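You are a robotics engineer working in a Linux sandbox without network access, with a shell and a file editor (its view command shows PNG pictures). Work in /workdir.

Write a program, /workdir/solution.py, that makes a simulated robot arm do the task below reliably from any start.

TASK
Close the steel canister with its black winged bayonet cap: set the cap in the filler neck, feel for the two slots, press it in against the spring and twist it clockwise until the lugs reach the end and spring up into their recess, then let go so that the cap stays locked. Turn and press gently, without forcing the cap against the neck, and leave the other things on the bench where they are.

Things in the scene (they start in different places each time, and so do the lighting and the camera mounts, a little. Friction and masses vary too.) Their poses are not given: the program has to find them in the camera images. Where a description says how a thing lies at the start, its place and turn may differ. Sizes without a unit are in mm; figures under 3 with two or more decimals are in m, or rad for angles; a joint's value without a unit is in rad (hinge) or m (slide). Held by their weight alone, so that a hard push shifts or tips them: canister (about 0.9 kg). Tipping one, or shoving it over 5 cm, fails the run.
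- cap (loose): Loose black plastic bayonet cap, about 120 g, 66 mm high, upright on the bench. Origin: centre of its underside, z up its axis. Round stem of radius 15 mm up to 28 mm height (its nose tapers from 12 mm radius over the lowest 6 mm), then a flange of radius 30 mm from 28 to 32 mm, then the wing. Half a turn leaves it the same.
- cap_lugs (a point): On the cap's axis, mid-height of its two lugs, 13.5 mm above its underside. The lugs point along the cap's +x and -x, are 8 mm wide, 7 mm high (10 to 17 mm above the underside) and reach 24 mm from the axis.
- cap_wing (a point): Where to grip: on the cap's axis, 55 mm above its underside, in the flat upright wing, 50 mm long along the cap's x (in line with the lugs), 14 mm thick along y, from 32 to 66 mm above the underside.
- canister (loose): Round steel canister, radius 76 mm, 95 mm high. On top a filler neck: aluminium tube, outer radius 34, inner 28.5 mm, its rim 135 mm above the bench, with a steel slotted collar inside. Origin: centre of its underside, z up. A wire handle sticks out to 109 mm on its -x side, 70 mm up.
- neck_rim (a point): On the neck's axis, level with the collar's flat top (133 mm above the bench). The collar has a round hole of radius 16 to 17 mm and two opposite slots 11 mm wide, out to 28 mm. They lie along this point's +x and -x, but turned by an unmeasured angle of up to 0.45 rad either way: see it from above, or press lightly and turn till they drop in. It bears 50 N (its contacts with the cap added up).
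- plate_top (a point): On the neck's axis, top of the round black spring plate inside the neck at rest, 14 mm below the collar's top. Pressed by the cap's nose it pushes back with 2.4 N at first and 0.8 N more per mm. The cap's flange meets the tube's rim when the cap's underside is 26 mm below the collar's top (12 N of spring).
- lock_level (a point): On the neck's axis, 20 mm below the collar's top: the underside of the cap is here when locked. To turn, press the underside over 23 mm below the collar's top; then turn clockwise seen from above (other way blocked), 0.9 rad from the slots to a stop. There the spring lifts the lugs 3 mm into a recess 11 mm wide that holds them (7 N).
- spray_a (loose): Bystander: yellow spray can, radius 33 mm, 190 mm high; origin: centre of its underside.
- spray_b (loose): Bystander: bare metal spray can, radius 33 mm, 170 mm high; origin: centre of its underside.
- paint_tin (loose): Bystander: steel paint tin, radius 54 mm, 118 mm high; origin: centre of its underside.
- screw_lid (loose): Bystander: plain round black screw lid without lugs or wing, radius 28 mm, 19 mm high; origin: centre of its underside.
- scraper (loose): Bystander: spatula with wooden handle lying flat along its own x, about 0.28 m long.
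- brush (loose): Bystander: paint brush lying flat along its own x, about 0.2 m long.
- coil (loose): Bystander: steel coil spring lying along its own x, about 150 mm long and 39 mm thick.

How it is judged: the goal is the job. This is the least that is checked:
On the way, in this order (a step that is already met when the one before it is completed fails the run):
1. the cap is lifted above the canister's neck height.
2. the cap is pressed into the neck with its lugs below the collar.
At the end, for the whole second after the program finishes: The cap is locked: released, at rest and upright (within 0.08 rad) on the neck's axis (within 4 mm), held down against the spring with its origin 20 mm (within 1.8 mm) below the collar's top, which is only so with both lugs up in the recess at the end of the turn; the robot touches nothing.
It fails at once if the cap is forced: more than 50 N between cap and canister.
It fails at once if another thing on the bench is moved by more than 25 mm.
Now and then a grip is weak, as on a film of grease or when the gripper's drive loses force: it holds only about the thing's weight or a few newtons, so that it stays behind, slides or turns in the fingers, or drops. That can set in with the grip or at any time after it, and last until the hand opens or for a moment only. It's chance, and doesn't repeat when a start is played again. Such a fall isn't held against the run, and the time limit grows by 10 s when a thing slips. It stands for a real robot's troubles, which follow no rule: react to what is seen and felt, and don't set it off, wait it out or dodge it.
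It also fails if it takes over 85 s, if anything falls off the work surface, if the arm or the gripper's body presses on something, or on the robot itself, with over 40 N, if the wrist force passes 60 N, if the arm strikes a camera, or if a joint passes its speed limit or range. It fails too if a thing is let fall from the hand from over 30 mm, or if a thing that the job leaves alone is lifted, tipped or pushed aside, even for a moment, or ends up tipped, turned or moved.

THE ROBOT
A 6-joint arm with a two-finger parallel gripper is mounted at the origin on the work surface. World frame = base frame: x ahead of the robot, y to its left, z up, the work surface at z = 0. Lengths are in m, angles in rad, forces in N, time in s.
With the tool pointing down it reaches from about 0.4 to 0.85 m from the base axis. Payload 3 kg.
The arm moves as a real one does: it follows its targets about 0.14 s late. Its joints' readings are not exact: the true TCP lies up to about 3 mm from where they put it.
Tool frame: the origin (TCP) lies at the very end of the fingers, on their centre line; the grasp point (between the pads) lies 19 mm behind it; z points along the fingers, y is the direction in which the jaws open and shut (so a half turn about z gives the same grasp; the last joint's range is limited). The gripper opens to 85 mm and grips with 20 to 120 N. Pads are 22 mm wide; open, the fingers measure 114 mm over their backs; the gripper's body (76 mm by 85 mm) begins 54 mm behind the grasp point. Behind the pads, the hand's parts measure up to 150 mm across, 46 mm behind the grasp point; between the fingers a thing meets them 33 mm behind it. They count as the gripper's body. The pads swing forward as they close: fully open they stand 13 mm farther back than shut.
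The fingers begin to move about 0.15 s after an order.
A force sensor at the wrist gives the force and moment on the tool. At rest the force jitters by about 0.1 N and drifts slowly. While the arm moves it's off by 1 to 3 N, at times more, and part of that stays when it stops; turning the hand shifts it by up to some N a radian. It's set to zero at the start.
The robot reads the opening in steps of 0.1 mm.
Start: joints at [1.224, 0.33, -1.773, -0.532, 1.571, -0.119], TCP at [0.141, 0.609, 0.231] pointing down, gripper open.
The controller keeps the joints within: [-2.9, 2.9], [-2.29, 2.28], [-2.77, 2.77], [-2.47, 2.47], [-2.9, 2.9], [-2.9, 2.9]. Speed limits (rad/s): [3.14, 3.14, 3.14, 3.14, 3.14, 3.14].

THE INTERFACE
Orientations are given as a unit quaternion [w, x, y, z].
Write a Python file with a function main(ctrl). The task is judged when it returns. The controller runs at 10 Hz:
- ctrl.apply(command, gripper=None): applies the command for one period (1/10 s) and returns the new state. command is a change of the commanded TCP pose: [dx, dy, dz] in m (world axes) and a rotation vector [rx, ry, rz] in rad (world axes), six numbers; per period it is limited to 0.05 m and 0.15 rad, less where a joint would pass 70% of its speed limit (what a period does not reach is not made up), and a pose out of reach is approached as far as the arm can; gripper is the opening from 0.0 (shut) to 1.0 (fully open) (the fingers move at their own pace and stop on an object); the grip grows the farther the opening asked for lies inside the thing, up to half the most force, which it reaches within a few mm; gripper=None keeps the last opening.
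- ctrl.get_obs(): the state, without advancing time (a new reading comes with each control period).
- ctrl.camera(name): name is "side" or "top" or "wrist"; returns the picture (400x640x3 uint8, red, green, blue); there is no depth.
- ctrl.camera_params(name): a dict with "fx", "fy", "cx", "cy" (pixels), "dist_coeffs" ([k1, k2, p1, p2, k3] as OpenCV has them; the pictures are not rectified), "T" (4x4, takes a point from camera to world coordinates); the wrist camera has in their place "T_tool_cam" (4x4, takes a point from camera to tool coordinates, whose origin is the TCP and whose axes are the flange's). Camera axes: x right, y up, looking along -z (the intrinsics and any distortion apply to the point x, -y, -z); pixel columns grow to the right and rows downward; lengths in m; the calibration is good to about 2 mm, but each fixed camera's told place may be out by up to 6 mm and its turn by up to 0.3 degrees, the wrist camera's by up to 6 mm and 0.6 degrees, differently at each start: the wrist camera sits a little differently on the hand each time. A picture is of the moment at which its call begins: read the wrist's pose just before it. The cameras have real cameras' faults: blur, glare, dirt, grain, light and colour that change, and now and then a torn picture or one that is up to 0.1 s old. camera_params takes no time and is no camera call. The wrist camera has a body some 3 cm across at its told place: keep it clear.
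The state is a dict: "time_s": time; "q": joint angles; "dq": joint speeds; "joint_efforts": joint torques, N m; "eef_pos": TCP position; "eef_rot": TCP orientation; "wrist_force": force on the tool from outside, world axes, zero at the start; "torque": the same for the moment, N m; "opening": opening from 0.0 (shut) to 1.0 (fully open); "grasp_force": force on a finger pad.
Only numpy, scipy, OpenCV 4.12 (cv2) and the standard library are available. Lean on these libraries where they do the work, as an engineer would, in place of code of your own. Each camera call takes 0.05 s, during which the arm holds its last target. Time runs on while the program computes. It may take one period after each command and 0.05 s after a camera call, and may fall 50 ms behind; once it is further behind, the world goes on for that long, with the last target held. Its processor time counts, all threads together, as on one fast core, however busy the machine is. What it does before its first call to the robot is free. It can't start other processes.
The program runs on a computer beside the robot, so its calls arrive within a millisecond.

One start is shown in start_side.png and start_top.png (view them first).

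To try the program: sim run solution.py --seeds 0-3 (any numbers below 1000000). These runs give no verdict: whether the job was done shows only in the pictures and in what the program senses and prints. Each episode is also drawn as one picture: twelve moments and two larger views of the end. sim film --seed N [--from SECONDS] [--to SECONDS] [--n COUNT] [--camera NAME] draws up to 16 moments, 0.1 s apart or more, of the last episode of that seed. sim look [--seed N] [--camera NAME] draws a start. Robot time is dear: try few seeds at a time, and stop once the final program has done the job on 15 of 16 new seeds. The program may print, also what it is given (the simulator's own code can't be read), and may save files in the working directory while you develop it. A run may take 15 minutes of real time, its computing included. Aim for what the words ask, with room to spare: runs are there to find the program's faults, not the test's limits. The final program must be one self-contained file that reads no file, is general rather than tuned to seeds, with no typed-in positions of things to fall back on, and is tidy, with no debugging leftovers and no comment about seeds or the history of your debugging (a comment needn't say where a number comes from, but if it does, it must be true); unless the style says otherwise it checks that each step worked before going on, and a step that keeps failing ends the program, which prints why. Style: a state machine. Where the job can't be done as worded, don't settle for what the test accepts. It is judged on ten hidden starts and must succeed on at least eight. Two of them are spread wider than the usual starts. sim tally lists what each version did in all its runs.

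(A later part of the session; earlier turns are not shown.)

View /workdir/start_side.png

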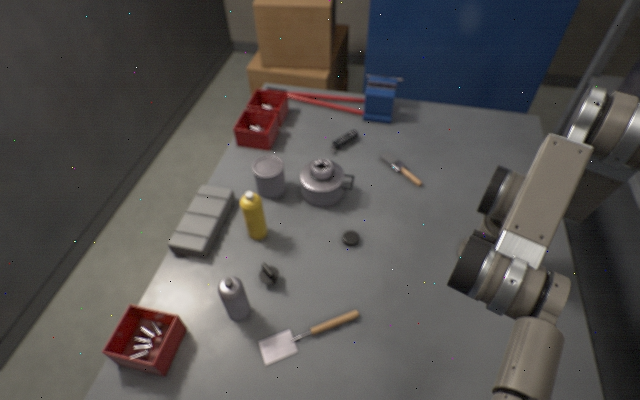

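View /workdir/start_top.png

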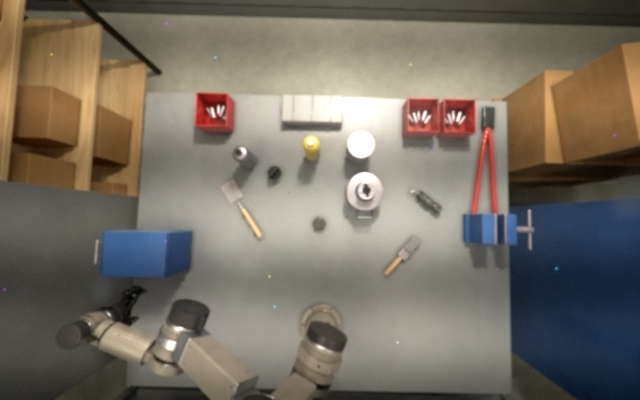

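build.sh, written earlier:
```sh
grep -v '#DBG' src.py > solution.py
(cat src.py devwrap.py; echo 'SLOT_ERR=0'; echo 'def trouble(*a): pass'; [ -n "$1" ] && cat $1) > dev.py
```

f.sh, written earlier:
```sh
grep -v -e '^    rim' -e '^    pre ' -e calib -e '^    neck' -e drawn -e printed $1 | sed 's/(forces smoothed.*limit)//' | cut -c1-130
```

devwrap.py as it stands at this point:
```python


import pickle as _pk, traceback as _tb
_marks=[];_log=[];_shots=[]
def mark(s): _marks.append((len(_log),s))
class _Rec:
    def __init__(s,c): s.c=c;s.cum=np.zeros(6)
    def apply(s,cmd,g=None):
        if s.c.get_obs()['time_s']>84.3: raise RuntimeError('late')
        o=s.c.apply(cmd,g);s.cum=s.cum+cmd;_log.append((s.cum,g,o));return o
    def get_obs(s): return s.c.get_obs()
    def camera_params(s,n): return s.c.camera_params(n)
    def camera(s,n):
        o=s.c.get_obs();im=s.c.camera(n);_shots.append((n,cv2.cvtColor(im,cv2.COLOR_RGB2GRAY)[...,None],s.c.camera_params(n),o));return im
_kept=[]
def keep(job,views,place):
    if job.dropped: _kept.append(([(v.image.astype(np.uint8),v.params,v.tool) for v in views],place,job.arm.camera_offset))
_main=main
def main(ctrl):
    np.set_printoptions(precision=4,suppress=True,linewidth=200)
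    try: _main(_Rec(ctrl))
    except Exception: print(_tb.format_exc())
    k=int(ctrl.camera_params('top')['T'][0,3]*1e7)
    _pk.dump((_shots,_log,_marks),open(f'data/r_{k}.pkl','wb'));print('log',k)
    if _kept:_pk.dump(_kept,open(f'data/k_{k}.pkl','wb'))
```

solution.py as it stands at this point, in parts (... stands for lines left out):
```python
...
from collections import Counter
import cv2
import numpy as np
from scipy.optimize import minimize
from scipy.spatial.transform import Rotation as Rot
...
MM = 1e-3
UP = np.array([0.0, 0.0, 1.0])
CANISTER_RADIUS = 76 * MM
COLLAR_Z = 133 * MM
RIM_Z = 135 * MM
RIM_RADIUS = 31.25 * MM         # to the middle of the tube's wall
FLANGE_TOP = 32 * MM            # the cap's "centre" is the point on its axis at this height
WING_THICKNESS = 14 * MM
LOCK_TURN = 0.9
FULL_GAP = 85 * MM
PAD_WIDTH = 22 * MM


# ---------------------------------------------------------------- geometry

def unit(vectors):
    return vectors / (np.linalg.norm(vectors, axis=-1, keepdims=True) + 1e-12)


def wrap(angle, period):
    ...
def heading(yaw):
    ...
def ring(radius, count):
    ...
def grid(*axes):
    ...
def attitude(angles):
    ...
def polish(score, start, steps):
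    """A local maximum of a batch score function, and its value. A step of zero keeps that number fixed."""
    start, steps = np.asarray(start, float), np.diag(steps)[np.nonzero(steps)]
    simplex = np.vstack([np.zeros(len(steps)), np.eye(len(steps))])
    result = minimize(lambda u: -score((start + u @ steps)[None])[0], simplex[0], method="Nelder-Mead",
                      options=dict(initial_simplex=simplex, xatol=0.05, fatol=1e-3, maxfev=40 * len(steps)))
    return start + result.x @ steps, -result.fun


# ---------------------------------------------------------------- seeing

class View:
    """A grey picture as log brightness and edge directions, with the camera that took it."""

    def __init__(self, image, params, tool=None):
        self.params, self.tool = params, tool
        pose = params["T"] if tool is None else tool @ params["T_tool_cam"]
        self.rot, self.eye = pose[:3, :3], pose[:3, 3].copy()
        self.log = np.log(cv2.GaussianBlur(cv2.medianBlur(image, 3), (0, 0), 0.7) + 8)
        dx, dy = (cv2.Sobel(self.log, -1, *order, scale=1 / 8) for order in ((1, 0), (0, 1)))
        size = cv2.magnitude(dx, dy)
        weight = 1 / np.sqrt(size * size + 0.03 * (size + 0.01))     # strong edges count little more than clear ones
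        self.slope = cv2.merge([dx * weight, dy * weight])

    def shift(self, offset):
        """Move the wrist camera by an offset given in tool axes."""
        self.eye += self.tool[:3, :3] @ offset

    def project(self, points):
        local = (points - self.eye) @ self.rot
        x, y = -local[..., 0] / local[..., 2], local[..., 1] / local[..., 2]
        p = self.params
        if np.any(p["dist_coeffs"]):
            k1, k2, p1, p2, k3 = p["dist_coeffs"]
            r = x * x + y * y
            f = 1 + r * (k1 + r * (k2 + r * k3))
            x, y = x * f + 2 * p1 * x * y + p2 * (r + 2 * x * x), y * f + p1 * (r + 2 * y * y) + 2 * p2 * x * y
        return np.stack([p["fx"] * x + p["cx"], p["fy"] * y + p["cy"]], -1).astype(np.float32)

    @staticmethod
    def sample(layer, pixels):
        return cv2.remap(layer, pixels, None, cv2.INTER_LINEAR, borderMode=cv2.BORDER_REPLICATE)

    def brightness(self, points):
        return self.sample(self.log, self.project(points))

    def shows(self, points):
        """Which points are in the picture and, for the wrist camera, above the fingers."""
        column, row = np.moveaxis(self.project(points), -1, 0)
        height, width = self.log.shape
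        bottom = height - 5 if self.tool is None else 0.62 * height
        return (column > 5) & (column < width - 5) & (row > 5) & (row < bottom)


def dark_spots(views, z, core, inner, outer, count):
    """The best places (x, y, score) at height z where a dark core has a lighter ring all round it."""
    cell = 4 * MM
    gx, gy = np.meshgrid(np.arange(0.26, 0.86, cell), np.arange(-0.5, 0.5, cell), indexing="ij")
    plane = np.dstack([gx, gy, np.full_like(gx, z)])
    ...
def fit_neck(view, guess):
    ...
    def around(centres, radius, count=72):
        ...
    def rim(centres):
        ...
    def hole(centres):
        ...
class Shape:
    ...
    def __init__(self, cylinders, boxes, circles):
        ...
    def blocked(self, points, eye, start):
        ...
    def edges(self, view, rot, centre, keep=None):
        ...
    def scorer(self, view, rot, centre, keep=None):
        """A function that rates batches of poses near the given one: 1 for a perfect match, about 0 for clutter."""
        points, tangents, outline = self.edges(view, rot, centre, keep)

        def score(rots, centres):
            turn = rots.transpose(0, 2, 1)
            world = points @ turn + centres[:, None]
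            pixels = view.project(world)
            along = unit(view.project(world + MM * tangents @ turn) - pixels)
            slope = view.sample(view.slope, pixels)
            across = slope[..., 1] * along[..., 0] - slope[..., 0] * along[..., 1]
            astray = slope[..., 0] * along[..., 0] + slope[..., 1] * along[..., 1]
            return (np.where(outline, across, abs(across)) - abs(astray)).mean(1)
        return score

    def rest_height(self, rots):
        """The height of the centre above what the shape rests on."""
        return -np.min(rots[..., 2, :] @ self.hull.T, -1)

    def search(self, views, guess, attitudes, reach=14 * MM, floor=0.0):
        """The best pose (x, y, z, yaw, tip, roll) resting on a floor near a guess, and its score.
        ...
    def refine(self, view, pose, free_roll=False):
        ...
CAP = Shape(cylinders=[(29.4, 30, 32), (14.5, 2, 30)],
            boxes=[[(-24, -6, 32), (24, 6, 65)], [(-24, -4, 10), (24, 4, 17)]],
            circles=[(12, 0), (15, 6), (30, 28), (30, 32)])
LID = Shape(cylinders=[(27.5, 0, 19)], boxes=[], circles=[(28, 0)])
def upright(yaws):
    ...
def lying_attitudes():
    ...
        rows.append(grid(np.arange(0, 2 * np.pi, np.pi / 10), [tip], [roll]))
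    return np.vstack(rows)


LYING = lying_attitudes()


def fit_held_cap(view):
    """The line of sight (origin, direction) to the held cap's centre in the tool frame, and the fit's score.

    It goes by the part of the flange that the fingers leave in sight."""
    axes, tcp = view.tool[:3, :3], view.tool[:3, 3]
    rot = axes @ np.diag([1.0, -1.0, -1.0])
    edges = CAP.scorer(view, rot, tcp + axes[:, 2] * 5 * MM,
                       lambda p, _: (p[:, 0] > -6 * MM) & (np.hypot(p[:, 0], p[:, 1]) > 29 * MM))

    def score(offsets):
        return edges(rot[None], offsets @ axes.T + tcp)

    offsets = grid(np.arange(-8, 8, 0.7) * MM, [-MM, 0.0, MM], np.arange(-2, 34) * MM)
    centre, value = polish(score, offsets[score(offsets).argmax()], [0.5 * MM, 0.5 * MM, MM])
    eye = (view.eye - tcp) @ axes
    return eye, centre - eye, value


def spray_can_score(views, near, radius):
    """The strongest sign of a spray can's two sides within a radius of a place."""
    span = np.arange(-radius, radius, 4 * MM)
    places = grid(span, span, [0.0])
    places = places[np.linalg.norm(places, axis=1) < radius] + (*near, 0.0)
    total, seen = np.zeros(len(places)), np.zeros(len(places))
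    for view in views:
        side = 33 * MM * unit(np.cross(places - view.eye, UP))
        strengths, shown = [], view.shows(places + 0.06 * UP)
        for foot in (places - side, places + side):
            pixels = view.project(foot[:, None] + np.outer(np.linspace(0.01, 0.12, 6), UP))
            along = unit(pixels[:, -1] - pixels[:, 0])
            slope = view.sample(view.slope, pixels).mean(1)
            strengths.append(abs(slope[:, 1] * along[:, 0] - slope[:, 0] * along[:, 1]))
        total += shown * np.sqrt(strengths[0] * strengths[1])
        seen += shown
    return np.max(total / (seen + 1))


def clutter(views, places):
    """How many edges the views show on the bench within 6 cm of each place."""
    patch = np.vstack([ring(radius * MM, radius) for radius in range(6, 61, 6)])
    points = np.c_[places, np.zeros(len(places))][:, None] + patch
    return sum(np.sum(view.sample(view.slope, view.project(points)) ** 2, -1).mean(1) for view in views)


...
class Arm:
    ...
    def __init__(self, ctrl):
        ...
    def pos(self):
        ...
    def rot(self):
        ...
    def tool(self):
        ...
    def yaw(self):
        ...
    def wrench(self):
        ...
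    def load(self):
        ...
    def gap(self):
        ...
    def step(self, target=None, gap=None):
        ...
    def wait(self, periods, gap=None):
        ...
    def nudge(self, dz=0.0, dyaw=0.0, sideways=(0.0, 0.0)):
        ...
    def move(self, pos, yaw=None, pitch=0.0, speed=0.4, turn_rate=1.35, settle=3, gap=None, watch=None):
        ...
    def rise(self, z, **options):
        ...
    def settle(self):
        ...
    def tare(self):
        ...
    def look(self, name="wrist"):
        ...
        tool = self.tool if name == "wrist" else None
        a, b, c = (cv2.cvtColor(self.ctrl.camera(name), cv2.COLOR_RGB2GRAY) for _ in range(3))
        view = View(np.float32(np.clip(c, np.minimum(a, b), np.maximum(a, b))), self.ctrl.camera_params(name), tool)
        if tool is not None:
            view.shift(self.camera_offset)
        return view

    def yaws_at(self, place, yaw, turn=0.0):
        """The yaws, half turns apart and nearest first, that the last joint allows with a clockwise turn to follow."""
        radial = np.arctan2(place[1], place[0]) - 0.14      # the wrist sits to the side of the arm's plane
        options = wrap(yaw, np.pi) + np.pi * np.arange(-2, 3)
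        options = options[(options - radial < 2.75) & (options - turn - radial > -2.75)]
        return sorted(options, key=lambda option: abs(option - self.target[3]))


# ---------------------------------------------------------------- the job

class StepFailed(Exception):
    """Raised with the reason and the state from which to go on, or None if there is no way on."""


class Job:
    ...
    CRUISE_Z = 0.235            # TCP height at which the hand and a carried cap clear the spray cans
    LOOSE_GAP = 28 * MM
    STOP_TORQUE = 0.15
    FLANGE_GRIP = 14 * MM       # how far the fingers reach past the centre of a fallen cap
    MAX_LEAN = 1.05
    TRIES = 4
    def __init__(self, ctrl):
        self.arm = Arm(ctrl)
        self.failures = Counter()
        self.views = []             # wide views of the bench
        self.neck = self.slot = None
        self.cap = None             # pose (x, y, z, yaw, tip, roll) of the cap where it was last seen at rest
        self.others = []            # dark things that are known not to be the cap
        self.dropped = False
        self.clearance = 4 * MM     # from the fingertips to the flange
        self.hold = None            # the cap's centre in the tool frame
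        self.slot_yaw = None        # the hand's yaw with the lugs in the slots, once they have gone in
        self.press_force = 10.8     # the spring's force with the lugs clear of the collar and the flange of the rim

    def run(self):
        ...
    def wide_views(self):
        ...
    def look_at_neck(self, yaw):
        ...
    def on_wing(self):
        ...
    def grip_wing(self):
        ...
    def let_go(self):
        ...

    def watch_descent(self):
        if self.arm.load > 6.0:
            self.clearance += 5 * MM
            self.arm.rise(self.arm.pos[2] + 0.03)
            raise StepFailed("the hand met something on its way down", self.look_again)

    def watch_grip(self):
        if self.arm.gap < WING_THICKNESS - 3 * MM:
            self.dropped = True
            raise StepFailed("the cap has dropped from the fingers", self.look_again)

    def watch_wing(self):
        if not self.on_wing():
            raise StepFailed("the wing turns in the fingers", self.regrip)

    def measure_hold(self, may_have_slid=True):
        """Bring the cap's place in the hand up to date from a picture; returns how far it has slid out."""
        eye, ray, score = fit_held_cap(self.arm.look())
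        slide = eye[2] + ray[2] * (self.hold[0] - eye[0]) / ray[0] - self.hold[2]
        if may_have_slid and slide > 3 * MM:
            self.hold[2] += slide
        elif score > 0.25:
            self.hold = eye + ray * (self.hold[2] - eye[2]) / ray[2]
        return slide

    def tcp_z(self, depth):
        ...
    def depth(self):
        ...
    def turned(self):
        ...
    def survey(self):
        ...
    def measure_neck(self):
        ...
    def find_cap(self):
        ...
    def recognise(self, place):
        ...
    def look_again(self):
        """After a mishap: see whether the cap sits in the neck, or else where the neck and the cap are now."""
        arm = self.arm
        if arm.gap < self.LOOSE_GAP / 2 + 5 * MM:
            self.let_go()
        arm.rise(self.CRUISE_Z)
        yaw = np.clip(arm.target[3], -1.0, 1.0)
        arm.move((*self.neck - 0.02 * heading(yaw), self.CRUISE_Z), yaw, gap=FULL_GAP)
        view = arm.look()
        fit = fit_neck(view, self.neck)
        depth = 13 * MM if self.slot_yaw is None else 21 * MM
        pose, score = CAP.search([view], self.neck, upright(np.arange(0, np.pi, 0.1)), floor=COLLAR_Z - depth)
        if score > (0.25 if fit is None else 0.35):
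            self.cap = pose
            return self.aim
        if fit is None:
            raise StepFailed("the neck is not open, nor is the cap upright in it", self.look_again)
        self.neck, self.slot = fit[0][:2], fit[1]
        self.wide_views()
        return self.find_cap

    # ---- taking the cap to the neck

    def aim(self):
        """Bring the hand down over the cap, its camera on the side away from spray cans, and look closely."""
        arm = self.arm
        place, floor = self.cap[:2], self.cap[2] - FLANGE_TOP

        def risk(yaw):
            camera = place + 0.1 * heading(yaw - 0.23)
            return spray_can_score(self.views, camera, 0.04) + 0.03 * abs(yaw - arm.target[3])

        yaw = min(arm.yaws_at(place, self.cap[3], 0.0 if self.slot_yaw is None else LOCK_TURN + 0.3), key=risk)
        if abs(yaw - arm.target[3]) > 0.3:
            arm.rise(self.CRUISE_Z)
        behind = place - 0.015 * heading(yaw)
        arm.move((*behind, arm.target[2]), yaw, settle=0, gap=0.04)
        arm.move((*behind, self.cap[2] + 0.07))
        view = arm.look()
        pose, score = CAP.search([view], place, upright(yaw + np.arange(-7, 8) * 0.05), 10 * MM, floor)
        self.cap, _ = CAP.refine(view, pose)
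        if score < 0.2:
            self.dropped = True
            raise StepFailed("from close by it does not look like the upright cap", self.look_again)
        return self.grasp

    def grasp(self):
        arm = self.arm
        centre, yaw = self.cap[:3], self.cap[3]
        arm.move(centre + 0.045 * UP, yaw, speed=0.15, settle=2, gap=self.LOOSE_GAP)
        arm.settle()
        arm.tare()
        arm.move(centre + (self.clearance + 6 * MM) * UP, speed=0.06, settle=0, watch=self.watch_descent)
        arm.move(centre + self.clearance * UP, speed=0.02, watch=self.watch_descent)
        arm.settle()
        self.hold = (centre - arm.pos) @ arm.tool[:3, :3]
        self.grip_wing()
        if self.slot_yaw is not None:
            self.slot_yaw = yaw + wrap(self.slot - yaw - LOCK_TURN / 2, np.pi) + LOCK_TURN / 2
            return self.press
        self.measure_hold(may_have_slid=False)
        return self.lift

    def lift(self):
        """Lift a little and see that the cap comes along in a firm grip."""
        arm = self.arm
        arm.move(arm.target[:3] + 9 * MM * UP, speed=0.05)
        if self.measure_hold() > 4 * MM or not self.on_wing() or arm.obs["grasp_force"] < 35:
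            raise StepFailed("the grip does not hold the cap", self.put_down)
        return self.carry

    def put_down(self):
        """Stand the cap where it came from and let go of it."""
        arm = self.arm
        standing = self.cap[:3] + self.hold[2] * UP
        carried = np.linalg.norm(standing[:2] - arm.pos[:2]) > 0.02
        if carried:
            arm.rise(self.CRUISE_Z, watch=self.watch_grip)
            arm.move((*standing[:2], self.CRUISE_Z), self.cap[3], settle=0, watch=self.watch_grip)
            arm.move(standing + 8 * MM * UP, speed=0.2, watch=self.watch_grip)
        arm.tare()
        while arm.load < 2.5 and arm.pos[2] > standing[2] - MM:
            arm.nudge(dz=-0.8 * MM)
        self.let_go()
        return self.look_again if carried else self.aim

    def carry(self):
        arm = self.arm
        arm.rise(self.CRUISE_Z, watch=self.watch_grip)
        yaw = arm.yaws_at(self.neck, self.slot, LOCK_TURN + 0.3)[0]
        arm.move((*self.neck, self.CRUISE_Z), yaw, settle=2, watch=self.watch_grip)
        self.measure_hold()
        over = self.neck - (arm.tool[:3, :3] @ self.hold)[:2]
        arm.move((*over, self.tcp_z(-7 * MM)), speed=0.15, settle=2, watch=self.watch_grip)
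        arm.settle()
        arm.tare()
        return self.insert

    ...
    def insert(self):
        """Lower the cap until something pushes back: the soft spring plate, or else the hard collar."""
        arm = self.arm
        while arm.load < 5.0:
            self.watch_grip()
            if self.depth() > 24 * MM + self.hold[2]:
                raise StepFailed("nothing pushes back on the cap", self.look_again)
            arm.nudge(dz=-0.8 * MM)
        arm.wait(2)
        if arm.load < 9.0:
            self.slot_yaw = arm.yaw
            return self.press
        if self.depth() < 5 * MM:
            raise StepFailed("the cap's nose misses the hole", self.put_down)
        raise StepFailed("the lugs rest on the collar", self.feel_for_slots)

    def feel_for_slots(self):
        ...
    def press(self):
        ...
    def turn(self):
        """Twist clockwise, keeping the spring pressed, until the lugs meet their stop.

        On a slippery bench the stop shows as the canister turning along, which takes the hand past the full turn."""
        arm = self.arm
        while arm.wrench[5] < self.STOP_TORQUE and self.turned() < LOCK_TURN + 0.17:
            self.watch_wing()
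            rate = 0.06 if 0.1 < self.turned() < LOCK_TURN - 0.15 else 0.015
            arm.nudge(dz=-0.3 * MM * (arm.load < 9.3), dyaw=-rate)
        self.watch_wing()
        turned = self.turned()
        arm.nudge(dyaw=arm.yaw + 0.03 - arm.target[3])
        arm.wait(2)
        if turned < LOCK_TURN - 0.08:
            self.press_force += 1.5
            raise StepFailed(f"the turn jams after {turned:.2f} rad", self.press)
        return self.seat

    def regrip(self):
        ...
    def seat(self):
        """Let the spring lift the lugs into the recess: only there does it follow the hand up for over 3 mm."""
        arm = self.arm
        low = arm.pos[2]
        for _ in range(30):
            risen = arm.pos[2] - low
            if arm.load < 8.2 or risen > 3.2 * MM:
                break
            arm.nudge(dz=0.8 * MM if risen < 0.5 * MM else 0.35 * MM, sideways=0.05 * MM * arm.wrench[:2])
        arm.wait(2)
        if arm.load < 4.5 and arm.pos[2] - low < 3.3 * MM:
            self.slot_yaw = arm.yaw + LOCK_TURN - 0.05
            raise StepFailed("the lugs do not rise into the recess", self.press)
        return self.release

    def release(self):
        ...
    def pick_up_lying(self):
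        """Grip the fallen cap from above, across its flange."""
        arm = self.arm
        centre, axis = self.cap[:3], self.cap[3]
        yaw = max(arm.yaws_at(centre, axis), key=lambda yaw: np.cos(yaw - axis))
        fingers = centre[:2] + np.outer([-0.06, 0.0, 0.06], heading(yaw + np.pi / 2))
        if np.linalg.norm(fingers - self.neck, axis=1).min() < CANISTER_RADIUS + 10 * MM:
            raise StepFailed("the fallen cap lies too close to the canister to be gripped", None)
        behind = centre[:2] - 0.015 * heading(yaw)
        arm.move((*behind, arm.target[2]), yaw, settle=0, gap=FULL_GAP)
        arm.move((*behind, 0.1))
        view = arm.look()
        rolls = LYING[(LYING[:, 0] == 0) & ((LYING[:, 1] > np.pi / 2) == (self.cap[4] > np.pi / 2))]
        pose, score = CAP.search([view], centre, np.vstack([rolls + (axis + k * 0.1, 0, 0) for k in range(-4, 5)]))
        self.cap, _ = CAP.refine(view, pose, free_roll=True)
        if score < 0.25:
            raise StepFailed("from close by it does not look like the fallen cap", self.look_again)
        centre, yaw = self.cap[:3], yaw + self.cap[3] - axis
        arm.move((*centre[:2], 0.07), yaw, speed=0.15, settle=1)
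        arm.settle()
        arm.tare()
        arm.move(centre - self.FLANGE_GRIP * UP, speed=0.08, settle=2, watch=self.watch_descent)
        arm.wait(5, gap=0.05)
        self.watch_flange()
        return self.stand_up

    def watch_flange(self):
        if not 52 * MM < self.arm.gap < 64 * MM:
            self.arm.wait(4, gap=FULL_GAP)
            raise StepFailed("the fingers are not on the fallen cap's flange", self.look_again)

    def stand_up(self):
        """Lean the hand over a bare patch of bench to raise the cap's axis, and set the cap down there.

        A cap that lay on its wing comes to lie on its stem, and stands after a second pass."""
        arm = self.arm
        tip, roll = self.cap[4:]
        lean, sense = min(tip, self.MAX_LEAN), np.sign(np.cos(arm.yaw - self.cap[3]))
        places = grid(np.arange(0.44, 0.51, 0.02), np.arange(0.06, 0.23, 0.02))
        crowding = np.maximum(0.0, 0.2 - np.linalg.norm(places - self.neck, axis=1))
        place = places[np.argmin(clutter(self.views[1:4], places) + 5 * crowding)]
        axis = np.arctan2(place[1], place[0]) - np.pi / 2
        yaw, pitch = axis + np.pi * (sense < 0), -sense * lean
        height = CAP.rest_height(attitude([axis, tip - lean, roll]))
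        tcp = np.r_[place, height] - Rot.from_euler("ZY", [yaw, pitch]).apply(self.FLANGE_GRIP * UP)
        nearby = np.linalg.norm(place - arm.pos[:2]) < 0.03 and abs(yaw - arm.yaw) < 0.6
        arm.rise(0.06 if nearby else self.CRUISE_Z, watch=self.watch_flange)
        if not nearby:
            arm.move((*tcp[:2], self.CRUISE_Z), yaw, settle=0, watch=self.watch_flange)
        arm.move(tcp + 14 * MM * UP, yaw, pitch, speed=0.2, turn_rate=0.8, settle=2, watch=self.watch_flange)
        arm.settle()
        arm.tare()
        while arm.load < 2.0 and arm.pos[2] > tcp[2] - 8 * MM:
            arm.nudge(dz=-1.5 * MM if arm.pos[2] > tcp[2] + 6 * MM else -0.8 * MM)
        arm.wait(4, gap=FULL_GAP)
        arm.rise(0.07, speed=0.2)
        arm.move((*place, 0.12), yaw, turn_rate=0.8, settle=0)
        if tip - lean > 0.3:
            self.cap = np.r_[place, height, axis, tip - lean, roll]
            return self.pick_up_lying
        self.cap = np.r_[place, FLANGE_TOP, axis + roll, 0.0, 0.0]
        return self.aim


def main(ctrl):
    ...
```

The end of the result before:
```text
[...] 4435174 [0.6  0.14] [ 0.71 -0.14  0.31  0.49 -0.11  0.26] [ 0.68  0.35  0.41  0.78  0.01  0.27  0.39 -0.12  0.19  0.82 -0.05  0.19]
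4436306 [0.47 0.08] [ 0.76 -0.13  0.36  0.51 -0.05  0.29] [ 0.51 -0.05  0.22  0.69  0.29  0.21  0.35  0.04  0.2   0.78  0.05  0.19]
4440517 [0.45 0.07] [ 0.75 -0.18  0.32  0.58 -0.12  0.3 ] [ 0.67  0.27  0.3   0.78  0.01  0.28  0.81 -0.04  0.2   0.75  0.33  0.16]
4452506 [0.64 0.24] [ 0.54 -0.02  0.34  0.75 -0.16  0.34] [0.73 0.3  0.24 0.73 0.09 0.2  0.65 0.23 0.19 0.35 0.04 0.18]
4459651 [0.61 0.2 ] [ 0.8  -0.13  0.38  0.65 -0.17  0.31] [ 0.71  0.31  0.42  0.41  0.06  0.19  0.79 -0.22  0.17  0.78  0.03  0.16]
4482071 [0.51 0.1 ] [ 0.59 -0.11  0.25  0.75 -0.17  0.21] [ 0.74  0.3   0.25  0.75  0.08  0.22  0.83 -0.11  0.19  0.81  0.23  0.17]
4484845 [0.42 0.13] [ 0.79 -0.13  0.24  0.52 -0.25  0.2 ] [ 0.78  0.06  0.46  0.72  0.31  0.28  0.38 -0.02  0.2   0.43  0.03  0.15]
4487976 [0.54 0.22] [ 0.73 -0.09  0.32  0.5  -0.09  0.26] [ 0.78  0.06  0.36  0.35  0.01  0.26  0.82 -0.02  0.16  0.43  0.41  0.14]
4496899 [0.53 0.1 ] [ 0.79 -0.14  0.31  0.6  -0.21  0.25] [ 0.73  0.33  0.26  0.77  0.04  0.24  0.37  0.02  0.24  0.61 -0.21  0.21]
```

```bash
cd /workdir; python3 - <<'E'
s=open('/workdir/src.py').read()
def rep(a,b):
    global s
    assert s.count(a)==1,(s.count(a),a)
    s=s.replace(a,b)
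def between(a,b,new):
    global s
    i=s.index(a);j=s.index(b,i);s=s[:i]+new+s[j:]
rep('''    def shows(self, points):''','''    def edge_match(self, points, tangents, signed=False):
        """How well the picture's edges run along the tangents: 1 at best, about 0 on clutter.

        Where `signed` is set, the dark side must be the one that the tangent's direction stands for."""
        pixels = self.project(points)
        along = unit(self.project(points + MM * tangents) - pixels)
        slope = self.sample(self.slope, pixels)
        across = slope[..., 1] * along[..., 0] - slope[..., 0] * along[..., 1]
        astray = slope[..., 0] * along[..., 0] + slope[..., 1] * along[..., 1]
        return (np.where(signed, across, abs(across)) - abs(astray)).mean(-1)

    def shows(self, points):''')
between('''        """A function that rates batches of poses near the given one: 1''','''    def rest_height''','''        """A function that rates batches of poses near the given one."""
        points, tangents, outline = self.edges(view, rot, centre, keep)

        def score(rots, centres):
            turn = rots.transpose(0, 2, 1)
            return view.edge_match(points @ turn + centres[:, None], tangents @ turn, outline)
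        return score

''')
between('def spray_can_score','def clutter','''def places_near(points, radius):
    """A grid of places on the bench within a radius of any of the points."""
    span = np.arange(-radius, radius, 4 * MM)
    disc = grid(span, span, [0.0])
    disc = disc[np.linalg.norm(disc, axis=1) < radius]
    return np.vstack([disc + (*point, 0.0) for point in points])


def spray_can_score(views, places):
    """The strongest sign of a spray can's two sides at any of the places; a can gives 0.2 or more."""
    total, seen = 0.0, 0
    for view in views:
        side = 33 * MM * unit(np.cross(places - view.eye, UP))
        lines = (foot[:, None] + np.outer(np.linspace(0.01, 0.12, 8), UP) for foot in (places - side, places + side))
        shown = view.shows(places + 0.06 * UP)
        total, seen = total + shown * np.minimum(*(view.edge_match(line, UP) for line in lines)), seen + shown
    return np.max(total / (seen + 1))


def paint_tin_score(views, places):
    """The strongest sign of the paint tin's top rim at any of the places; the tin gives 0.2 or more."""
    tops, out = places + 118 * MM * UP, ring(1, 32)
    total, seen = 0.0, 0
    for view in views:
        shown = view.shows(tops)
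        total, seen = total + shown * view.edge_match(tops[:, None] + 54 * MM * out, np.cross(UP, out)), seen + shown
    return np.max(total / (seen + 1))


''')
between('def fit_held_cap','def places_near','''def fit_held_cap(view):
    """The held cap's centre in the tool frame, the direction in which the camera sees it, and the fit's score.

    It goes by the part of the flange that the fingers leave in sight. The direction is surer than the distance."""
    axes, tcp = view.tool[:3, :3], view.tool[:3, 3]
    rot = axes @ np.diag([1.0, -1.0, -1.0])
    edges = CAP.scorer(view, rot, tcp + axes[:, 2] * 5 * MM,
                       lambda p, _: (p[:, 0] > -6 * MM) & (np.hypot(p[:, 0], p[:, 1]) > 29 * MM))

    def score(offsets):
        return edges(rot[None], offsets @ axes.T + tcp) - (abs(offsets[:, 1]) > 2 * MM)

    offsets = grid(np.arange(-9, 9, 0.7) * MM, [-MM, 0.0, MM], np.arange(-2, 34) * MM)
    centre, value = polish(score, offsets[score(offsets).argmax()], [0.5 * MM, 0.5 * MM, MM])
    return centre, centre - (view.eye - tcp) @ axes, value


''')
between('    def yaws_at','# ---------------------------------------------------------------- the job','''    @staticmethod
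    def yaw_range(place):
        """The least and greatest yaw that the last joint allows with the hand down over a place."""
        base = np.arctan2(place[1], place[0]) - np.arcsin(WRIST_OFFSET / np.hypot(*place[:2]))
        return base - 2.86, base + 2.86

    def yaws_at(self, place, yaw, turn=0.0, slack=0.0):
        """The yaws, half turns apart and nearest first, that are in range with a clockwise turn to follow."""
        low, high = self.yaw_range(place)
        options = wrap(yaw, np.pi) + np.pi * np.arange(-2, 3)
        options = options[(options - turn > low - slack) & (options < high + slack)]
        return sorted(options, key=lambda option: abs(option - self.target[3]))


''')
rep("PAD_WIDTH = 22 * MM\n","PAD_WIDTH = 22 * MM\nWRIST_OFFSET = 74 * MM          # of the hand from the plane of the arm\n")
between('    def watch_grip','    def watch_wing','''    def weak_grip(self):
        return self.arm.obs["grasp_force"] < 35

    def watch_grip(self):
        self.was_weak |= self.weak_grip()
        if self.arm.gap < WING_THICKNESS - 3 * MM:
            self.dropped = True
            raise StepFailed("the cap has dropped from the fingers", self.look_again)

''')
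between('    def measure_hold','    def tcp_z','''    def measure_hold(self):
        """Bring the cap's place in the hand up to date from a picture."""
        centre, sight, score = fit_held_cap(self.arm.look())
        slide = centre[2] - self.hold[2]
        if score > 0.3:
            has_slid = slide > (2 * MM if self.was_weak else 6 * MM)
            self.hold = centre if has_slid else centre - sight * slide / sight[2]
        print('hold', self.hold, round(slide * 1e3, 1), round(score, 2), self.was_weak) #DBG

''')
rep('''        self.slot_yaw = None        #''','''        self.was_weak = False       # whether the grip has lost force since it was taken
        self.slot_yaw = None        #''')
between('    def aim(self)','        view = arm.look()\n        pose, score = CAP.search([view], place','''    def aim(self):
        """Bring the hand down over the cap, its camera on the side away from spray cans, and look closely.

        A yaw a little out of range will do, as the shutting fingers turn the cap the rest of the way."""
        arm = self.arm
        place, floor = self.cap[:2], self.cap[2] - FLANGE_TOP
        low, high = arm.yaw_range(place)

        def risk(yaw):
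            cans = spray_can_score(self.views, places_near([place + 0.105 * heading(yaw - 0.23)], 0.04))
            return max(cans, 0.12) + 0.01 * abs(yaw - arm.target[3]) + 0.05 * (not low < yaw < high)

        if floor > 0.05:
            yaw = arm.yaws_at(place, self.cap[3], LOCK_TURN + 0.3)[0]
        else:
            print('risk', [(round(y, 2), round(risk(y), 2)) for y in arm.yaws_at(place, self.cap[3], slack=0.25)]) #DBG
            yaw = min(arm.yaws_at(place, self.cap[3], slack=0.25), key=risk)
        if abs(np.clip(yaw, low, high) - arm.target[3]) > 0.3:
            arm.rise(self.CRUISE_Z)
        behind = place - 0.015 * heading(yaw)
        arm.move((*behind, arm.target[2]), np.clip(yaw, low, high), settle=0, gap=self.LOOSE_GAP)
        arm.move((*behind, self.cap[2] + 0.07), speed=0.3)
''')
rep('''        centre, yaw = self.cap[:3], self.cap[3]
        arm.move(centre + 0.045''','''        self.cap[3] = np.clip(self.cap[3], *arm.yaw_range(self.cap))
        centre, yaw = self.cap[:3], self.cap[3]
        arm.move(centre + 0.045''')
rep('''        self.hold = (centre - arm.pos) @ arm.tool[:3, :3]
''','''        self.hold, self.was_weak = (centre - arm.pos) @ arm.tool[:3, :3], False
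''')
rep("        self.measure_hold(may_have_slid=False)\n","")
between('''        """Lift a little and see''','''        return self.carry''','''        """Lift a little and check that the cap comes along in a firm grip."""
        arm = self.arm
        arm.move(arm.target[:3] + 10 * MM * UP, speed=0.05, settle=4)
        print('lift', arm.load, arm.obs['grasp_force']) #DBG
        left_behind = arm.load > -0.7 and fit_held_cap(arm.look())[0][2] > self.hold[2] + 5 * MM
        if left_behind or self.weak_grip() or not self.on_wing():
            raise StepFailed("the grip does not hold the cap", self.put_down)
''')
rep("if arm.load < 8.2 or risen > 3.2 * MM:","if arm.load < 6.5 or risen > 3 * MM:")
between("        fingers = centre[:2] + np.outer(","        behind = centre[:2] - 0.015",'''        hand = centre[:2] + np.outer([-0.07, 0.07], heading(yaw + np.pi / 2))
        parts = np.vstack([hand, centre[:2] + 0.085 * heading(yaw - 0.23)])
        print('room', paint_tin_score(self.views, places_near(hand, 0.06)), spray_can_score(self.views, places_near(parts, 0.038))) #DBG
        if (np.linalg.norm(hand - self.neck, axis=1).min() < CANISTER_RADIUS
                or paint_tin_score(self.views, places_near(hand, 0.06)) > 0.24
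                or spray_can_score(self.views, places_near(parts, 0.038)) > 0.24):
            raise StepFailed("there is no room for the hand around the fallen cap", None)
''')
rep('''        return self.stand_up

''','''        return self.stand_up

''')
open('/workdir/src.py','w').write(s)
E
sed -i 's/def mark(s)/def mark(s)/' devwrap.py
cat > x3.py <<'E'
_done=[]
def trouble(job,where,v=None):
    a=job.arm
    if where=='hover' and not _done:
        _done.append(1);a.move(a.pos+.006*UP);a.wait(4,gap=.03);a.wait(4,gap=0)
E
cat > x4.py <<'E'
_done=[]
def trouble(job,where,v=None):
    a=job.arm
    if where=='turn' and v>.4 and len(_done)==0:
        _done.append(1);a.wait(2,gap=.017);a.wait(3);job.watch_wing()
    if where=='turn' and v>.6 and len(_done)==1:
        _done.append(1);raise StepFailed('injected',job.look_again)
E
cat > x5.py <<'E'
_i=Job.__init__
def _init(s,c): _i(s,c);s.press_force=8.0
Job.__init__=_init
_d=Job.depth
Job.depth=lambda s:_d(s)+(.004 if s.slot_yaw is not None else 0)
E
rm o.txt; sh build.sh x2.py; sim run dev.py --seeds 27 >> o.txt;  sh build.sh x3.py; sim run dev.py --seeds 14 >> o.txt; sh build.sh x4.py; sim run dev.py --seeds 24 >> o.txt; sh build.sh x5.py; sim run dev.py --seeds 28 >> o.txt; sh f.sh o.txt
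```

```text
seed 27: ran (34.92 s, 2.02 s of it while the program computed)
  peaks : {'wrist_N': 3.98, 'joint_speed': 0.55}
      0.0 s  survey
      4.2 s  measure_neck
      9.4 s  find_cap
    rank [ 1.061   0.656   0.004   0.6568  0.392   0.032   0.6235  0.564  -0.44  ]
    cap [ 0.667 -0.001  0.032  1.7    0.     0.   ] [0.4187 0.7643 0.4844]
     12.2 s  aim
    risk [(np.float64(-1.44), np.float64(0.13)), (np.float64(1.7), np.float64(0.14))]
    aim [ 0.6675  0.002   0.032  -1.3742  0.      0.    ] 0.4876566 0.6958825
     15.0 s  grasp
     18.7 s  lift
    lift -1.3829562026869284 59.73628520965576
     19.6 s  carry
             the cap has dropped from the fingers
     21.8 s  look_again
    cap [ 0.4987 -0.308   0.152   0.4     0.      0.    ] 0.20283028
     28.1 s  find_cap
    rank [ 0.6738  0.676  -0.032   0.2295  0.26   -0.212   0.3555  0.416  -0.24  ]
    cap [ 0.684  -0.028   0.0274  0.3142  1.      1.0472] [0.2928 0.5391 0.3077]
     32.2 s  pick_up_lying
    room 0.4029923507145473 0.08522460609674454
    Giving up in 'pick_up_lying': there is no room for the hand around the fallen cap.
    log 4226129
1 run
seed 14: ran (46.05 s, 0.6 s of it while the program computed)
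  peaks : {'wrist_N': 11.36, 'joint_speed': 0.55}
      0.0 s  survey
      4.2 s  measure_neck
      9.4 s  find_cap
    rank [ 1.0729  0.644   0.296   0.4773  0.424   0.028   0.6407  0.6    -0.376 ]
    cap [0.65  0.286 0.032 2.7   0.    0.   ] [0.4697 0.6315 0.5631]
     12.3 s  aim
    risk [(np.float64(-0.44), np.float64(0.12)), (np.float64(2.7), np.float64(0.15))]
    aim [ 0.6503  0.2878  0.032  -0.5603  0.      0.    ] 0.49414796 0.7396334
     14.4 s  grasp
     17.8 s  lift
    lift -0.9186139554867642 59.78484392166138
     18.7 s  carry
    hold [-0.0005  0.0002  0.0047] 2.1 0.79 False
     23.8 s  insert
             the cap has dropped from the fingers
     23.8 s  look_again
    cap [ 0.5372 -0.1278  0.152   0.6     0.      0.    ] 0.58339775
     25.5 s  aim
    aim [ 0.537  -0.1284  0.152   0.5586  0.      0.    ] 0.56475586 0.75177157
     26.2 s  grasp
     29.6 s  lift
    lift -1.0111092502500574 59.26798760890961
     30.5 s  carry
    hold [-0.0013  0.0002  0.0046] 0.8 0.76 False
     32.6 s  insert
    in 0.016917059305336907 [-2.581   0.58    6.0413  0.1085  0.5151 -0.0041]
     35.9 s  press
    pressed 0.023694455696237987 [-3.8702  1.4023 11.6613  0.3301  0.8305 -0.0067]
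     37.6 s  turn
    turned 0.9244617487812951 0.024015728615724402 [-2.2403 -0.7335 11.3983 -0.2866  0.4777  0.1607]
     40.6 s  seat
    seat 0.003549290025894325 [ 0.5738 -0.4284  7.7826 -0.1218 -0.1149 -0.002 ]
     42.9 s  release
    end [-0.002  0.002] 0.9013445294469018 0.0 0.4415008
    The cap is locked.
    log 4428325
1 run
seed 24: ran (47.63 s, 0.53 s of it while the program computed)
  peaks : {'wrist_N': 17.73, 'joint_speed': 0.67}
      0.0 s  survey
      4.2 s  measure_neck
      9.4 s  find_cap
    rank [ 0.9484  0.624   0.188   0.8628  0.352   0.076   0.7102  0.56   -0.368 ]
    cap [0.632 0.192 0.032 1.7   0.    0.   ] [0.354  0.3513 0.3697]
     12.3 s  aim
    risk [(np.float64(-1.44), np.float64(0.13)), (np.float64(1.7), np.float64(0.38))]
    aim [ 0.6288  0.1945  0.032  -1.5221  0.      0.    ] 0.39852956 0.22142945
     15.1 s  grasp
     18.8 s  lift
    lift -1.505063027323741 58.62476885318756
     19.7 s  carry
    hold [-0.0056  0.0008  0.0043] 0.4 0.75 False
     23.7 s  insert
    in 0.017821139402438374 [-0.9478  0.219   5.4948  0.0416  0.3046  0.004 ]
     27.1 s  press
    pressed 0.024483666875740412 [-3.4064  2.7826 11.0927  0.58    0.8373 -0.0152]
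     28.5 s  turn
             the wing turns in the fingers
     30.5 s  regrip
     31.5 s  press
    pressed 0.027104889034641033 [-1.8869  0.7776 11.0526  0.2338  0.5413  0.0106]
     32.6 s  turn
             injected
     33.1 s  look_again
    cap [ 0.4512 -0.2466  0.144   2.5     0.      0.    ] 0.46351597
     35.0 s  aim
    aim [ 0.4511 -0.248   0.144  -0.5893  0.      0.    ] 0.5114585 0.7494472
     35.8 s  grasp
     40.3 s  press
    pressed 0.0239206221524845 [-4.3317  4.3704 15.0449  0.9139  0.9989 -0.0134]
     41.1 s  turn
    turned 0.967184761581851 0.02390309860639553 [-2.6055 -0.9818 14.0692 -0.2149  0.6613  0.2216]
     42.6 s  seat
    seat 0.003553128491510571 [-0.0326 -0.8265  7.418  -0.2401 -0.0088  0.0052]
     44.5 s  release
    end [0.002 0.004] 0.9380051657920596 0.0 0.49720052
    The cap is locked.
    log 4336932
1 run
seed 28: ran (35.15 s, 0.45 s of it while the program computed)
  peaks : {'wrist_N': 9.93, 'joint_speed': 0.57}
      0.0 s  survey
      4.2 s  measure_neck
      9.4 s  find_cap
    rank [ 1.1172  0.404   0.208   0.6041  0.556  -0.412   0.5638  0.572  -0.364 ]
    cap [0.408 0.202 0.032 1.    0.    0.   ] [0.4551 0.6793 0.5339]
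     12.2 s  aim
    risk [(np.float64(1.0), np.float64(0.13)), (np.float64(-2.14), np.float64(0.14))]
    aim [0.4055 0.2027 0.032  1.0277 0.     0.    ] 0.4861538 0.63198274
     14.7 s  grasp
     18.1 s  lift
    lift -1.5514853893498484 58.627989292144775
     19.0 s  carry
    hold [-0.0006  0.0003  0.0045] -0.2 0.55 False
     22.6 s  insert
    in 0.01938704831848409 [-2.2051 -1.5809  5.9802 -0.3197  0.5311 -0.0164]
     26.2 s  press
    pressed 0.026292410152851605 [-3.6814 -1.4282  8.6031 -0.3223  0.8783 -0.0153]
     26.8 s  turn
    turned 0.9373223762157432 0.028189384231178696 [-3.8051 -0.3916 10.6108  0.0278  0.8023  0.1663]
     29.9 s  seat
    seat 0.0037177368914177167 [ 0.7256  1.3093  6.6407  0.3193 -0.1614  0.0014]
     32.0 s  release
    end [-0.002  0.002] 0.9112988266158384 0.0 0.49225098
    The cap is locked.
    log 4433884
1 run
```

```bash
cd /workdir; python3 - <<'E'
s=open('/workdir/src.py').read()
def rep(a,b):
    global s
    assert s.count(a)==1,(s.count(a),a)
    s=s.replace(a,b)
def between(a,b,new):
    global s
    i=s.index(a);j=s.index(b,i);s=s[:i]+new+s[j:]
rep('''            arm.nudge(dz=-0.3 * MM * (arm.load < 9.3), dyaw=-rate)
''','''            about_cap = rate * np.cross(UP, arm.rot.apply(self.hold))[:2]
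            arm.nudge(dz=-0.3 * MM * (arm.load < 9.3), dyaw=-rate, sideways=about_cap)
''')
rep('''        if arm.load < 9.0:
''','''        if arm.load < 3.5:      # it was only the tapered nose finding its way in
            return self.insert
        if arm.load < 9.0:
''')
rep('''        arm.move((*behind, self.cap[2] + 0.07), speed=0.3)
''','''        arm.move((*behind, self.cap[2] + 0.07), speed=0.3)
        arm.settle()
''')
rep('''yaw, settle=2, watch=self.watch_grip)
        self.measure_hold()
''','''yaw, settle=2, watch=self.watch_grip)
        arm.settle()
        self.watch_grip()
        self.measure_hold()
''')
rep('''        arm.rise(self.CRUISE_Z, watch=self.watch_grip)
        yaw =''','''        arm.rise(self.CRUISE_Z, speed=0.33, watch=self.watch_grip)
        yaw =''')
between('''        self.watch_flange()
        return self.stand_up''','    def stand_up','''        if not 52 * MM < arm.gap < 64 * MM:
            arm.wait(4, gap=FULL_GAP)
            raise StepFailed("the fingers are not on the fallen cap's flange", self.look_again)
        arm.step(gap=0.0)
        return self.stand_up

''')
s=s.replace("watch=self.watch_flange","watch=self.watch_grip")
rep("        arm.wait(4, gap=FULL_GAP)\n        arm.rise(0.07","        arm.wait(5, gap=FULL_GAP)\n        arm.rise(0.07")
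rep("if arm.gap < self.LOOSE_GAP / 2 + 5 * MM:","if arm.gap < self.LOOSE_GAP - 2 * MM:")
open('/workdir/src.py','w').write(s)
s=open('/workdir/devwrap.py').read()
s=s.replace("    k=int(ctrl","""    st=[n for i,n in _marks];ix=[i for i,n in _marks]+[len(_log)];pk={}
    for n,a,b in zip(st,ix,ix[1:]):
        if b>a: pk[n]=max(pk.get(n,0),round(max(float(np.linalg.norm(o['wrist_force'])) for _,_,o in _log[a:b]),1))
    print('force',*[f'{n[:5]}={v}' for n,v in pk.items()],'mingrip',min([round(o['grasp_force']) for _,g,o in _log if .14<o['opening']<.18] or [0]))
    k=int(ctrl""")
open('/workdir/devwrap.py','w').write(s)
E
rm data/c_* data/k_*; sh build.sh; sim run dev.py --seeds 100-111 > o.txt; cat > g.sh <<'E'
grep -E -e '^seed.*(ran|stop)' -e peaks -e '^             ' -e '^    (end|Giving|The cap|Trace|seat|turned|cap|hold|force|re-anchor|in |  File|[A-Za-z]*Error)' $1 | sed 's/(forces smoothed.*limit)//' | cut -c1-170
E
sh g.sh o.txt
```

```text
seed 100: ran (35.77 s, 0.47 s of it while the program computed)
  peaks : {'wrist_N': 11.92, 'joint_speed': 0.55}
    cap [0.581 0.111 0.032 2.2   0.    0.   ] [0.3364 0.6045 0.3823]
    hold [-0.002  -0.0005  0.0046] -0.4 0.83 False
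    in 0.0185941926281952 [-1.2974  2.0082  5.7943  0.4157  0.3055  0.017 ]
    turned 0.9340481909808074 0.025372969412965934 [-2.1967 -0.8782 12.8166 -0.3495  0.5035  0.1977]
    seat 0.0036064418115022145 [ 0.6959 -0.0236  8.334  -0.1374 -0.1546 -0.0164]
    end [0. 0.] 0.9060017199557535 0.0 0.56436193
    The cap is locked.
    force surve=2.5 measu=2.1 find_=2.6 aim=2.4 grasp=2.3 lift=2.4 carry=3.5 inser=5.8 press=11.6 turn=12.3 seat=10.8 relea=7.4 mingrip 58
seed 101: ran (36.38 s, 0.47 s of it while the program computed)
  peaks : {'wrist_N': 11.16, 'joint_speed': 0.56}
    cap [0.579 0.142 0.032 0.6   0.    0.   ] [0.5583 0.752  0.6358]
    hold [0.0001 0.0004 0.0046] 5.0 0.7 False
    in 0.01777396438185544 [ 1.6587  3.5461  6.3349  0.8016 -0.2672  0.0124]
    turned 0.9682207784437307 0.024240135879039615 [ 3.1614 -0.1449  9.9054  0.2097 -0.6313  0.2211]
    seat 0.0035262597696384124 [-0.2225 -1.3204  7.5254 -0.1502  0.0291  0.0169]
    end [-0.002  0.   ] 0.9419479638414181 0.0 0.662538
    The cap is locked.
    force surve=2.7 measu=3.1 find_=2.7 aim=1.9 grasp=1.9 lift=1.7 carry=3.1 inser=6.5 press=10.7 turn=10.9 seat=11.7 relea=6.4 mingrip 59
seed 102: ran (37.52 s, 0.42 s of it while the program computed)
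  peaks : {'wrist_N': 10.92, 'joint_speed': 0.54}
    cap [0.64  0.196 0.032 1.1   0.    0.   ] [0.4779 0.7667 0.6153]
    hold [-0.0015 -0.0002  0.0044] -0.3 0.66 False
    in 0.017738547316802022 [-2.2329  0.4103  6.0091  0.1321  0.4996  0.0066]
    turned 0.9494824624385221 0.02410301838711157 [-2.2349  0.1679 11.1323  0.1055  0.4777  0.1502]
    seat 0.0035563924448138995 [ 0.6413 -0.7408  7.3023 -0.1231 -0.1318 -0.0123]
    end [ 0.    -0.002] 0.9238416389832249 0.0 0.40268636
    The cap is locked.
    force surve=2.1 measu=1.8 find_=1.8 aim=1.7 grasp=1.5 lift=1.7 carry=2.8 inser=5.3 press=10.8 turn=10.9 seat=9.8 relea=6.1 mingrip 59
seed 103: ran (37.05 s, 0.55 s of it while the program computed)
  peaks : {'wrist_N': 10.69, 'joint_speed': 0.58}
    cap [0.415 0.143 0.032 1.2   0.    0.   ] [0.556  0.7539 0.6089]
    hold [-0.0004  0.0002  0.0045] -0.5 0.83 False
    in 0.018526377251741777 [-0.9197 -2.3392  6.2451 -0.4524  0.2618 -0.0007]
    turned 0.9806082127135849 0.024900233766837948 [-0.5279 -0.5714 10.7166  0.0243  0.0369  0.1825]
    seat 0.0033624280887966373 [ 0.4813 -0.3663  8.1884 -0.0728 -0.1848 -0.0085]
    end [0.    0.002] 0.9540883028835951 0.0 0.4182929
    The cap is locked.
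    force surve=2.7 measu=2.2 find_=2.4 aim=1.6 grasp=1.3 lift=1.8 carry=3.0 inser=5.6 press=10.5 turn=10.8 seat=10.4 relea=6.8 mingrip 59
seed 104: ran (36.98 s, 0.48 s of it while the program computed)
  peaks : {'wrist_N': 10.78, 'joint_speed': 0.55}
    cap [0.628 0.189 0.032 2.    0.    0.   ] [0.5589 0.7756 0.7079]
    hold [-0.0007  0.0007  0.0046] 0.2 0.76 False
    in 0.01766984106656161 [-2.1693  1.3686  6.0891  0.2429  0.4724  0.0134]
    turned 0.9644433284714946 0.0241675695186806 [-1.9906  1.5383 11.3221  0.3068  0.3997  0.1564]
    seat 0.0036301137167941977 [ 0.5345 -0.0142  7.3395 -0.1459 -0.2184 -0.0065]
    end [0. 0.] 0.9885166288472185 -0.050000000000000044 0.5822643
    The cap is locked.
    force surve=3.1 measu=2.5 find_=2.5 aim=1.9 grasp=1.8 lift=1.9 carry=3.6 inser=5.5 press=10.9 turn=11.2 seat=10.2 relea=5.9 mingrip 59
seed 105: ran (37.0 s, 0.5 s of it while the program computed)
  peaks : {'wrist_N': 11.73, 'joint_speed': 0.58}
    cap [0.515 0.242 0.032 1.1   0.    0.   ] [0.542  0.6918 0.4747]
    hold [-0.0017  0.0006  0.0046] 0.0 0.64 False
    in 0.0177404685281235 [-4.2248 -0.4655  6.1689 -0.1095  0.9208 -0.0054]
    turned 0.9482628082202178 0.024352085454139805 [-3.0493 -1.6543 10.1273 -0.2436  0.5859  0.2187]
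    seat 0.003656924877423695 [ 0.4575 -1.4149  7.1362 -0.1628 -0.2033 -0.0026]
    end [0. 0.] 0.9665846043335149 -0.050000000000000044 0.5918174
    The cap is locked.
    force surve=3.4 measu=2.2 find_=2.5 aim=1.6 grasp=1.9 lift=1.5 carry=2.9 inser=6.4 press=11.3 turn=11.8 seat=12.0 relea=6.6 mingrip 59
seed 106: ran (37.43 s, 0.47 s of it while the program computed)
  peaks : {'wrist_N': 11.71, 'joint_speed': 0.55}
    cap [0.409 0.11  0.032 2.8   0.    0.   ] [0.4788 0.7065 0.549 ]
    hold [-0.0011  0.0007  0.0045] -4.6 0.7 False
    in 0.017647255374461768 [-1.8118 -2.8536  5.7995 -0.6357  0.4293 -0.0034]
    turned 0.9780701610526654 0.02517386820360648 [-2.4119 -2.0125 11.192  -0.3429  0.5404  0.2195]
    seat 0.0034245155754186463 [ 0.3664 -0.8596  7.9037 -0.187  -0.0971 -0.0077]
    end [0.    0.002] 0.9469875109125359 0.0 0.5298097
    The cap is locked.
    force surve=2.7 measu=2.2 find_=1.8 aim=2.3 grasp=1.9 lift=1.9 carry=3.4 inser=6.2 press=11.2 turn=11.4 seat=12.3 relea=7.2 mingrip 59
seed 107: ran (36.28 s, 0.48 s of it while the program computed)
  peaks : {'wrist_N': 15.04, 'joint_speed': 0.52}
    cap [0.458 0.086 0.032 2.8   0.    0.   ] [0.5072 0.7197 0.719 ]
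    hold [-0.0008  0.0008  0.0045] 4.5 0.87 False
    in 0.017785493112884465 [-1.5185 -1.0496  5.9898 -0.2433  0.3073  0.0195]
    turned 0.9461656625167485 0.02591922858382273 [-2.6715 -1.3423 12.57   -0.4111  0.402   0.2108]
    seat 0.0036301330496892326 [ 0.2124 -0.634   8.5763 -0.2863 -0.2505 -0.0234]
    end [0.    0.002] 0.9158080522104637 0.0 0.5676
    The cap is locked.
    force surve=2.3 measu=2.1 find_=2.2 aim=2.2 grasp=1.6 lift=2.2 carry=3.5 inser=4.9 press=10.4 turn=11.5 seat=18.4 relea=7.2 mingrip 58
seed 108: ran (37.81 s, 0.51 s of it while the program computed)
  peaks : {'wrist_N': 17.65, 'joint_speed': 0.54}
    cap [0.439 0.096 0.032 1.2   0.    0.   ] [0.6018 0.7335 0.5692]
    hold [-0.0004  0.0013  0.0066] 2.1 0.51 True
    in 0.016172938732686853 [-3.3563 -0.274   5.8322 -0.159   0.7709  0.0013]
    turned 0.9456755801975227 0.0246974137127762 [-2.102  -0.2331 12.7522 -0.1196  0.3525  0.224 ]
    seat 0.0036077342939059565 [ 0.5884 -1.3623  8.4103 -0.3811 -0.1793  0.0005]
    end [0.    0.004] 0.9132620494065318 0.0 0.5187892
    The cap is locked.
    force surve=2.9 measu=2.3 find_=2.5 aim=1.6 grasp=2.1 lift=1.9 carry=3.0 inser=5.6 press=11.9 turn=12.2 seat=19.2 relea=7.4 mingrip 12
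seed 109: ran (37.44 s, 0.44 s of it while the program computed)
  peaks : {'wrist_N': 11.07, 'joint_speed': 0.57}
    cap [0.49  0.106 0.032 1.6   0.    0.   ] [0.5092 0.7535 0.6328]
    hold [ 0.     -0.0007  0.0044] 2.6 0.81 False
    in 0.018536715758541794 [-0.9179  2.8936  6.1801  0.5941  0.244   0.0039]
    turned 0.9480414297282385 0.024875847146423435 [ 3.1417  0.8053 10.0156  0.2777 -0.5464  0.1601]
    seat 0.0034661711731404365 [ 0.7624  0.0473  7.6968  0.0408 -0.0368 -0.012 ]
    end [-0.002  0.   ] 0.9687508097026925 -0.050000000000000044 0.55167174
    The cap is locked.
    force surve=2.5 measu=2.0 find_=2.2 aim=2.6 grasp=1.6 lift=1.9 carry=2.5 inser=6.4 press=11.2 turn=11.3 seat=11.2 relea=6.9 mingrip 58
seed 110: ran (37.35 s, 0.45 s of it while the program computed)
  peaks : {'wrist_N': 11.53, 'joint_speed': 0.5}
    cap [0.517 0.013 0.032 1.2   0.    0.   ] [0.5873 0.7688 0.5967]
    hold [-0.001   0.0006  0.0045] -0.0 0.73 False
    in 0.019341963249417782 [-3.0265 -1.6451  6.3762 -0.3674  0.7502  0.0126]
    turned 0.9526709693611866 0.025438430376231003 [-2.7126  0.3654 10.6855 -0.1852  0.4417  0.1863]
    seat 0.003431451643983452 [ 0.8667  0.172   8.3015 -0.2805 -0.2633 -0.0048]
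    end [0.    0.002] 0.9278949679705413 0.0 0.47628498
    The cap is locked.
    force surve=3.2 measu=2.7 find_=2.2 aim=1.8 grasp=2.4 lift=1.8 carry=3.8 inser=7.2 press=12.1 turn=12.9 seat=11.2 relea=7.1 mingrip 59
seed 111: ran (36.33 s, 0.53 s of it while the program computed)
  peaks : {'wrist_N': 24.44, 'joint_speed': 0.63}
    cap [0.404 0.129 0.032 0.6   0.    0.   ] [0.5783 0.7041 0.5904]
    hold [-0.0017  0.001   0.0045] 0.7 0.8 False
    in 0.018596898665502376 [-1.2145  1.022   6.1384  0.2559  0.2936  0.0065]
    turned 0.9385268765807846 0.02598786114446444 [-1.4003 -0.8851 24.0919 -0.2035  0.1701  0.1969]
    seat 0.0035285055871674964 [ 0.2022 -0.4982  8.9589 -0.1211 -0.2068 -0.007 ]
    end [-0.002  0.002] 0.9635296301108109 -0.050000000000000044 0.60519326
    The cap is locked.
    force surve=3.0 measu=2.2 find_=2.4 aim=1.5 grasp=1.4 lift=1.9 carry=2.6 inser=5.1 press=10.8 turn=23.4 seat=22.8 relea=7.7 mingrip 59
```

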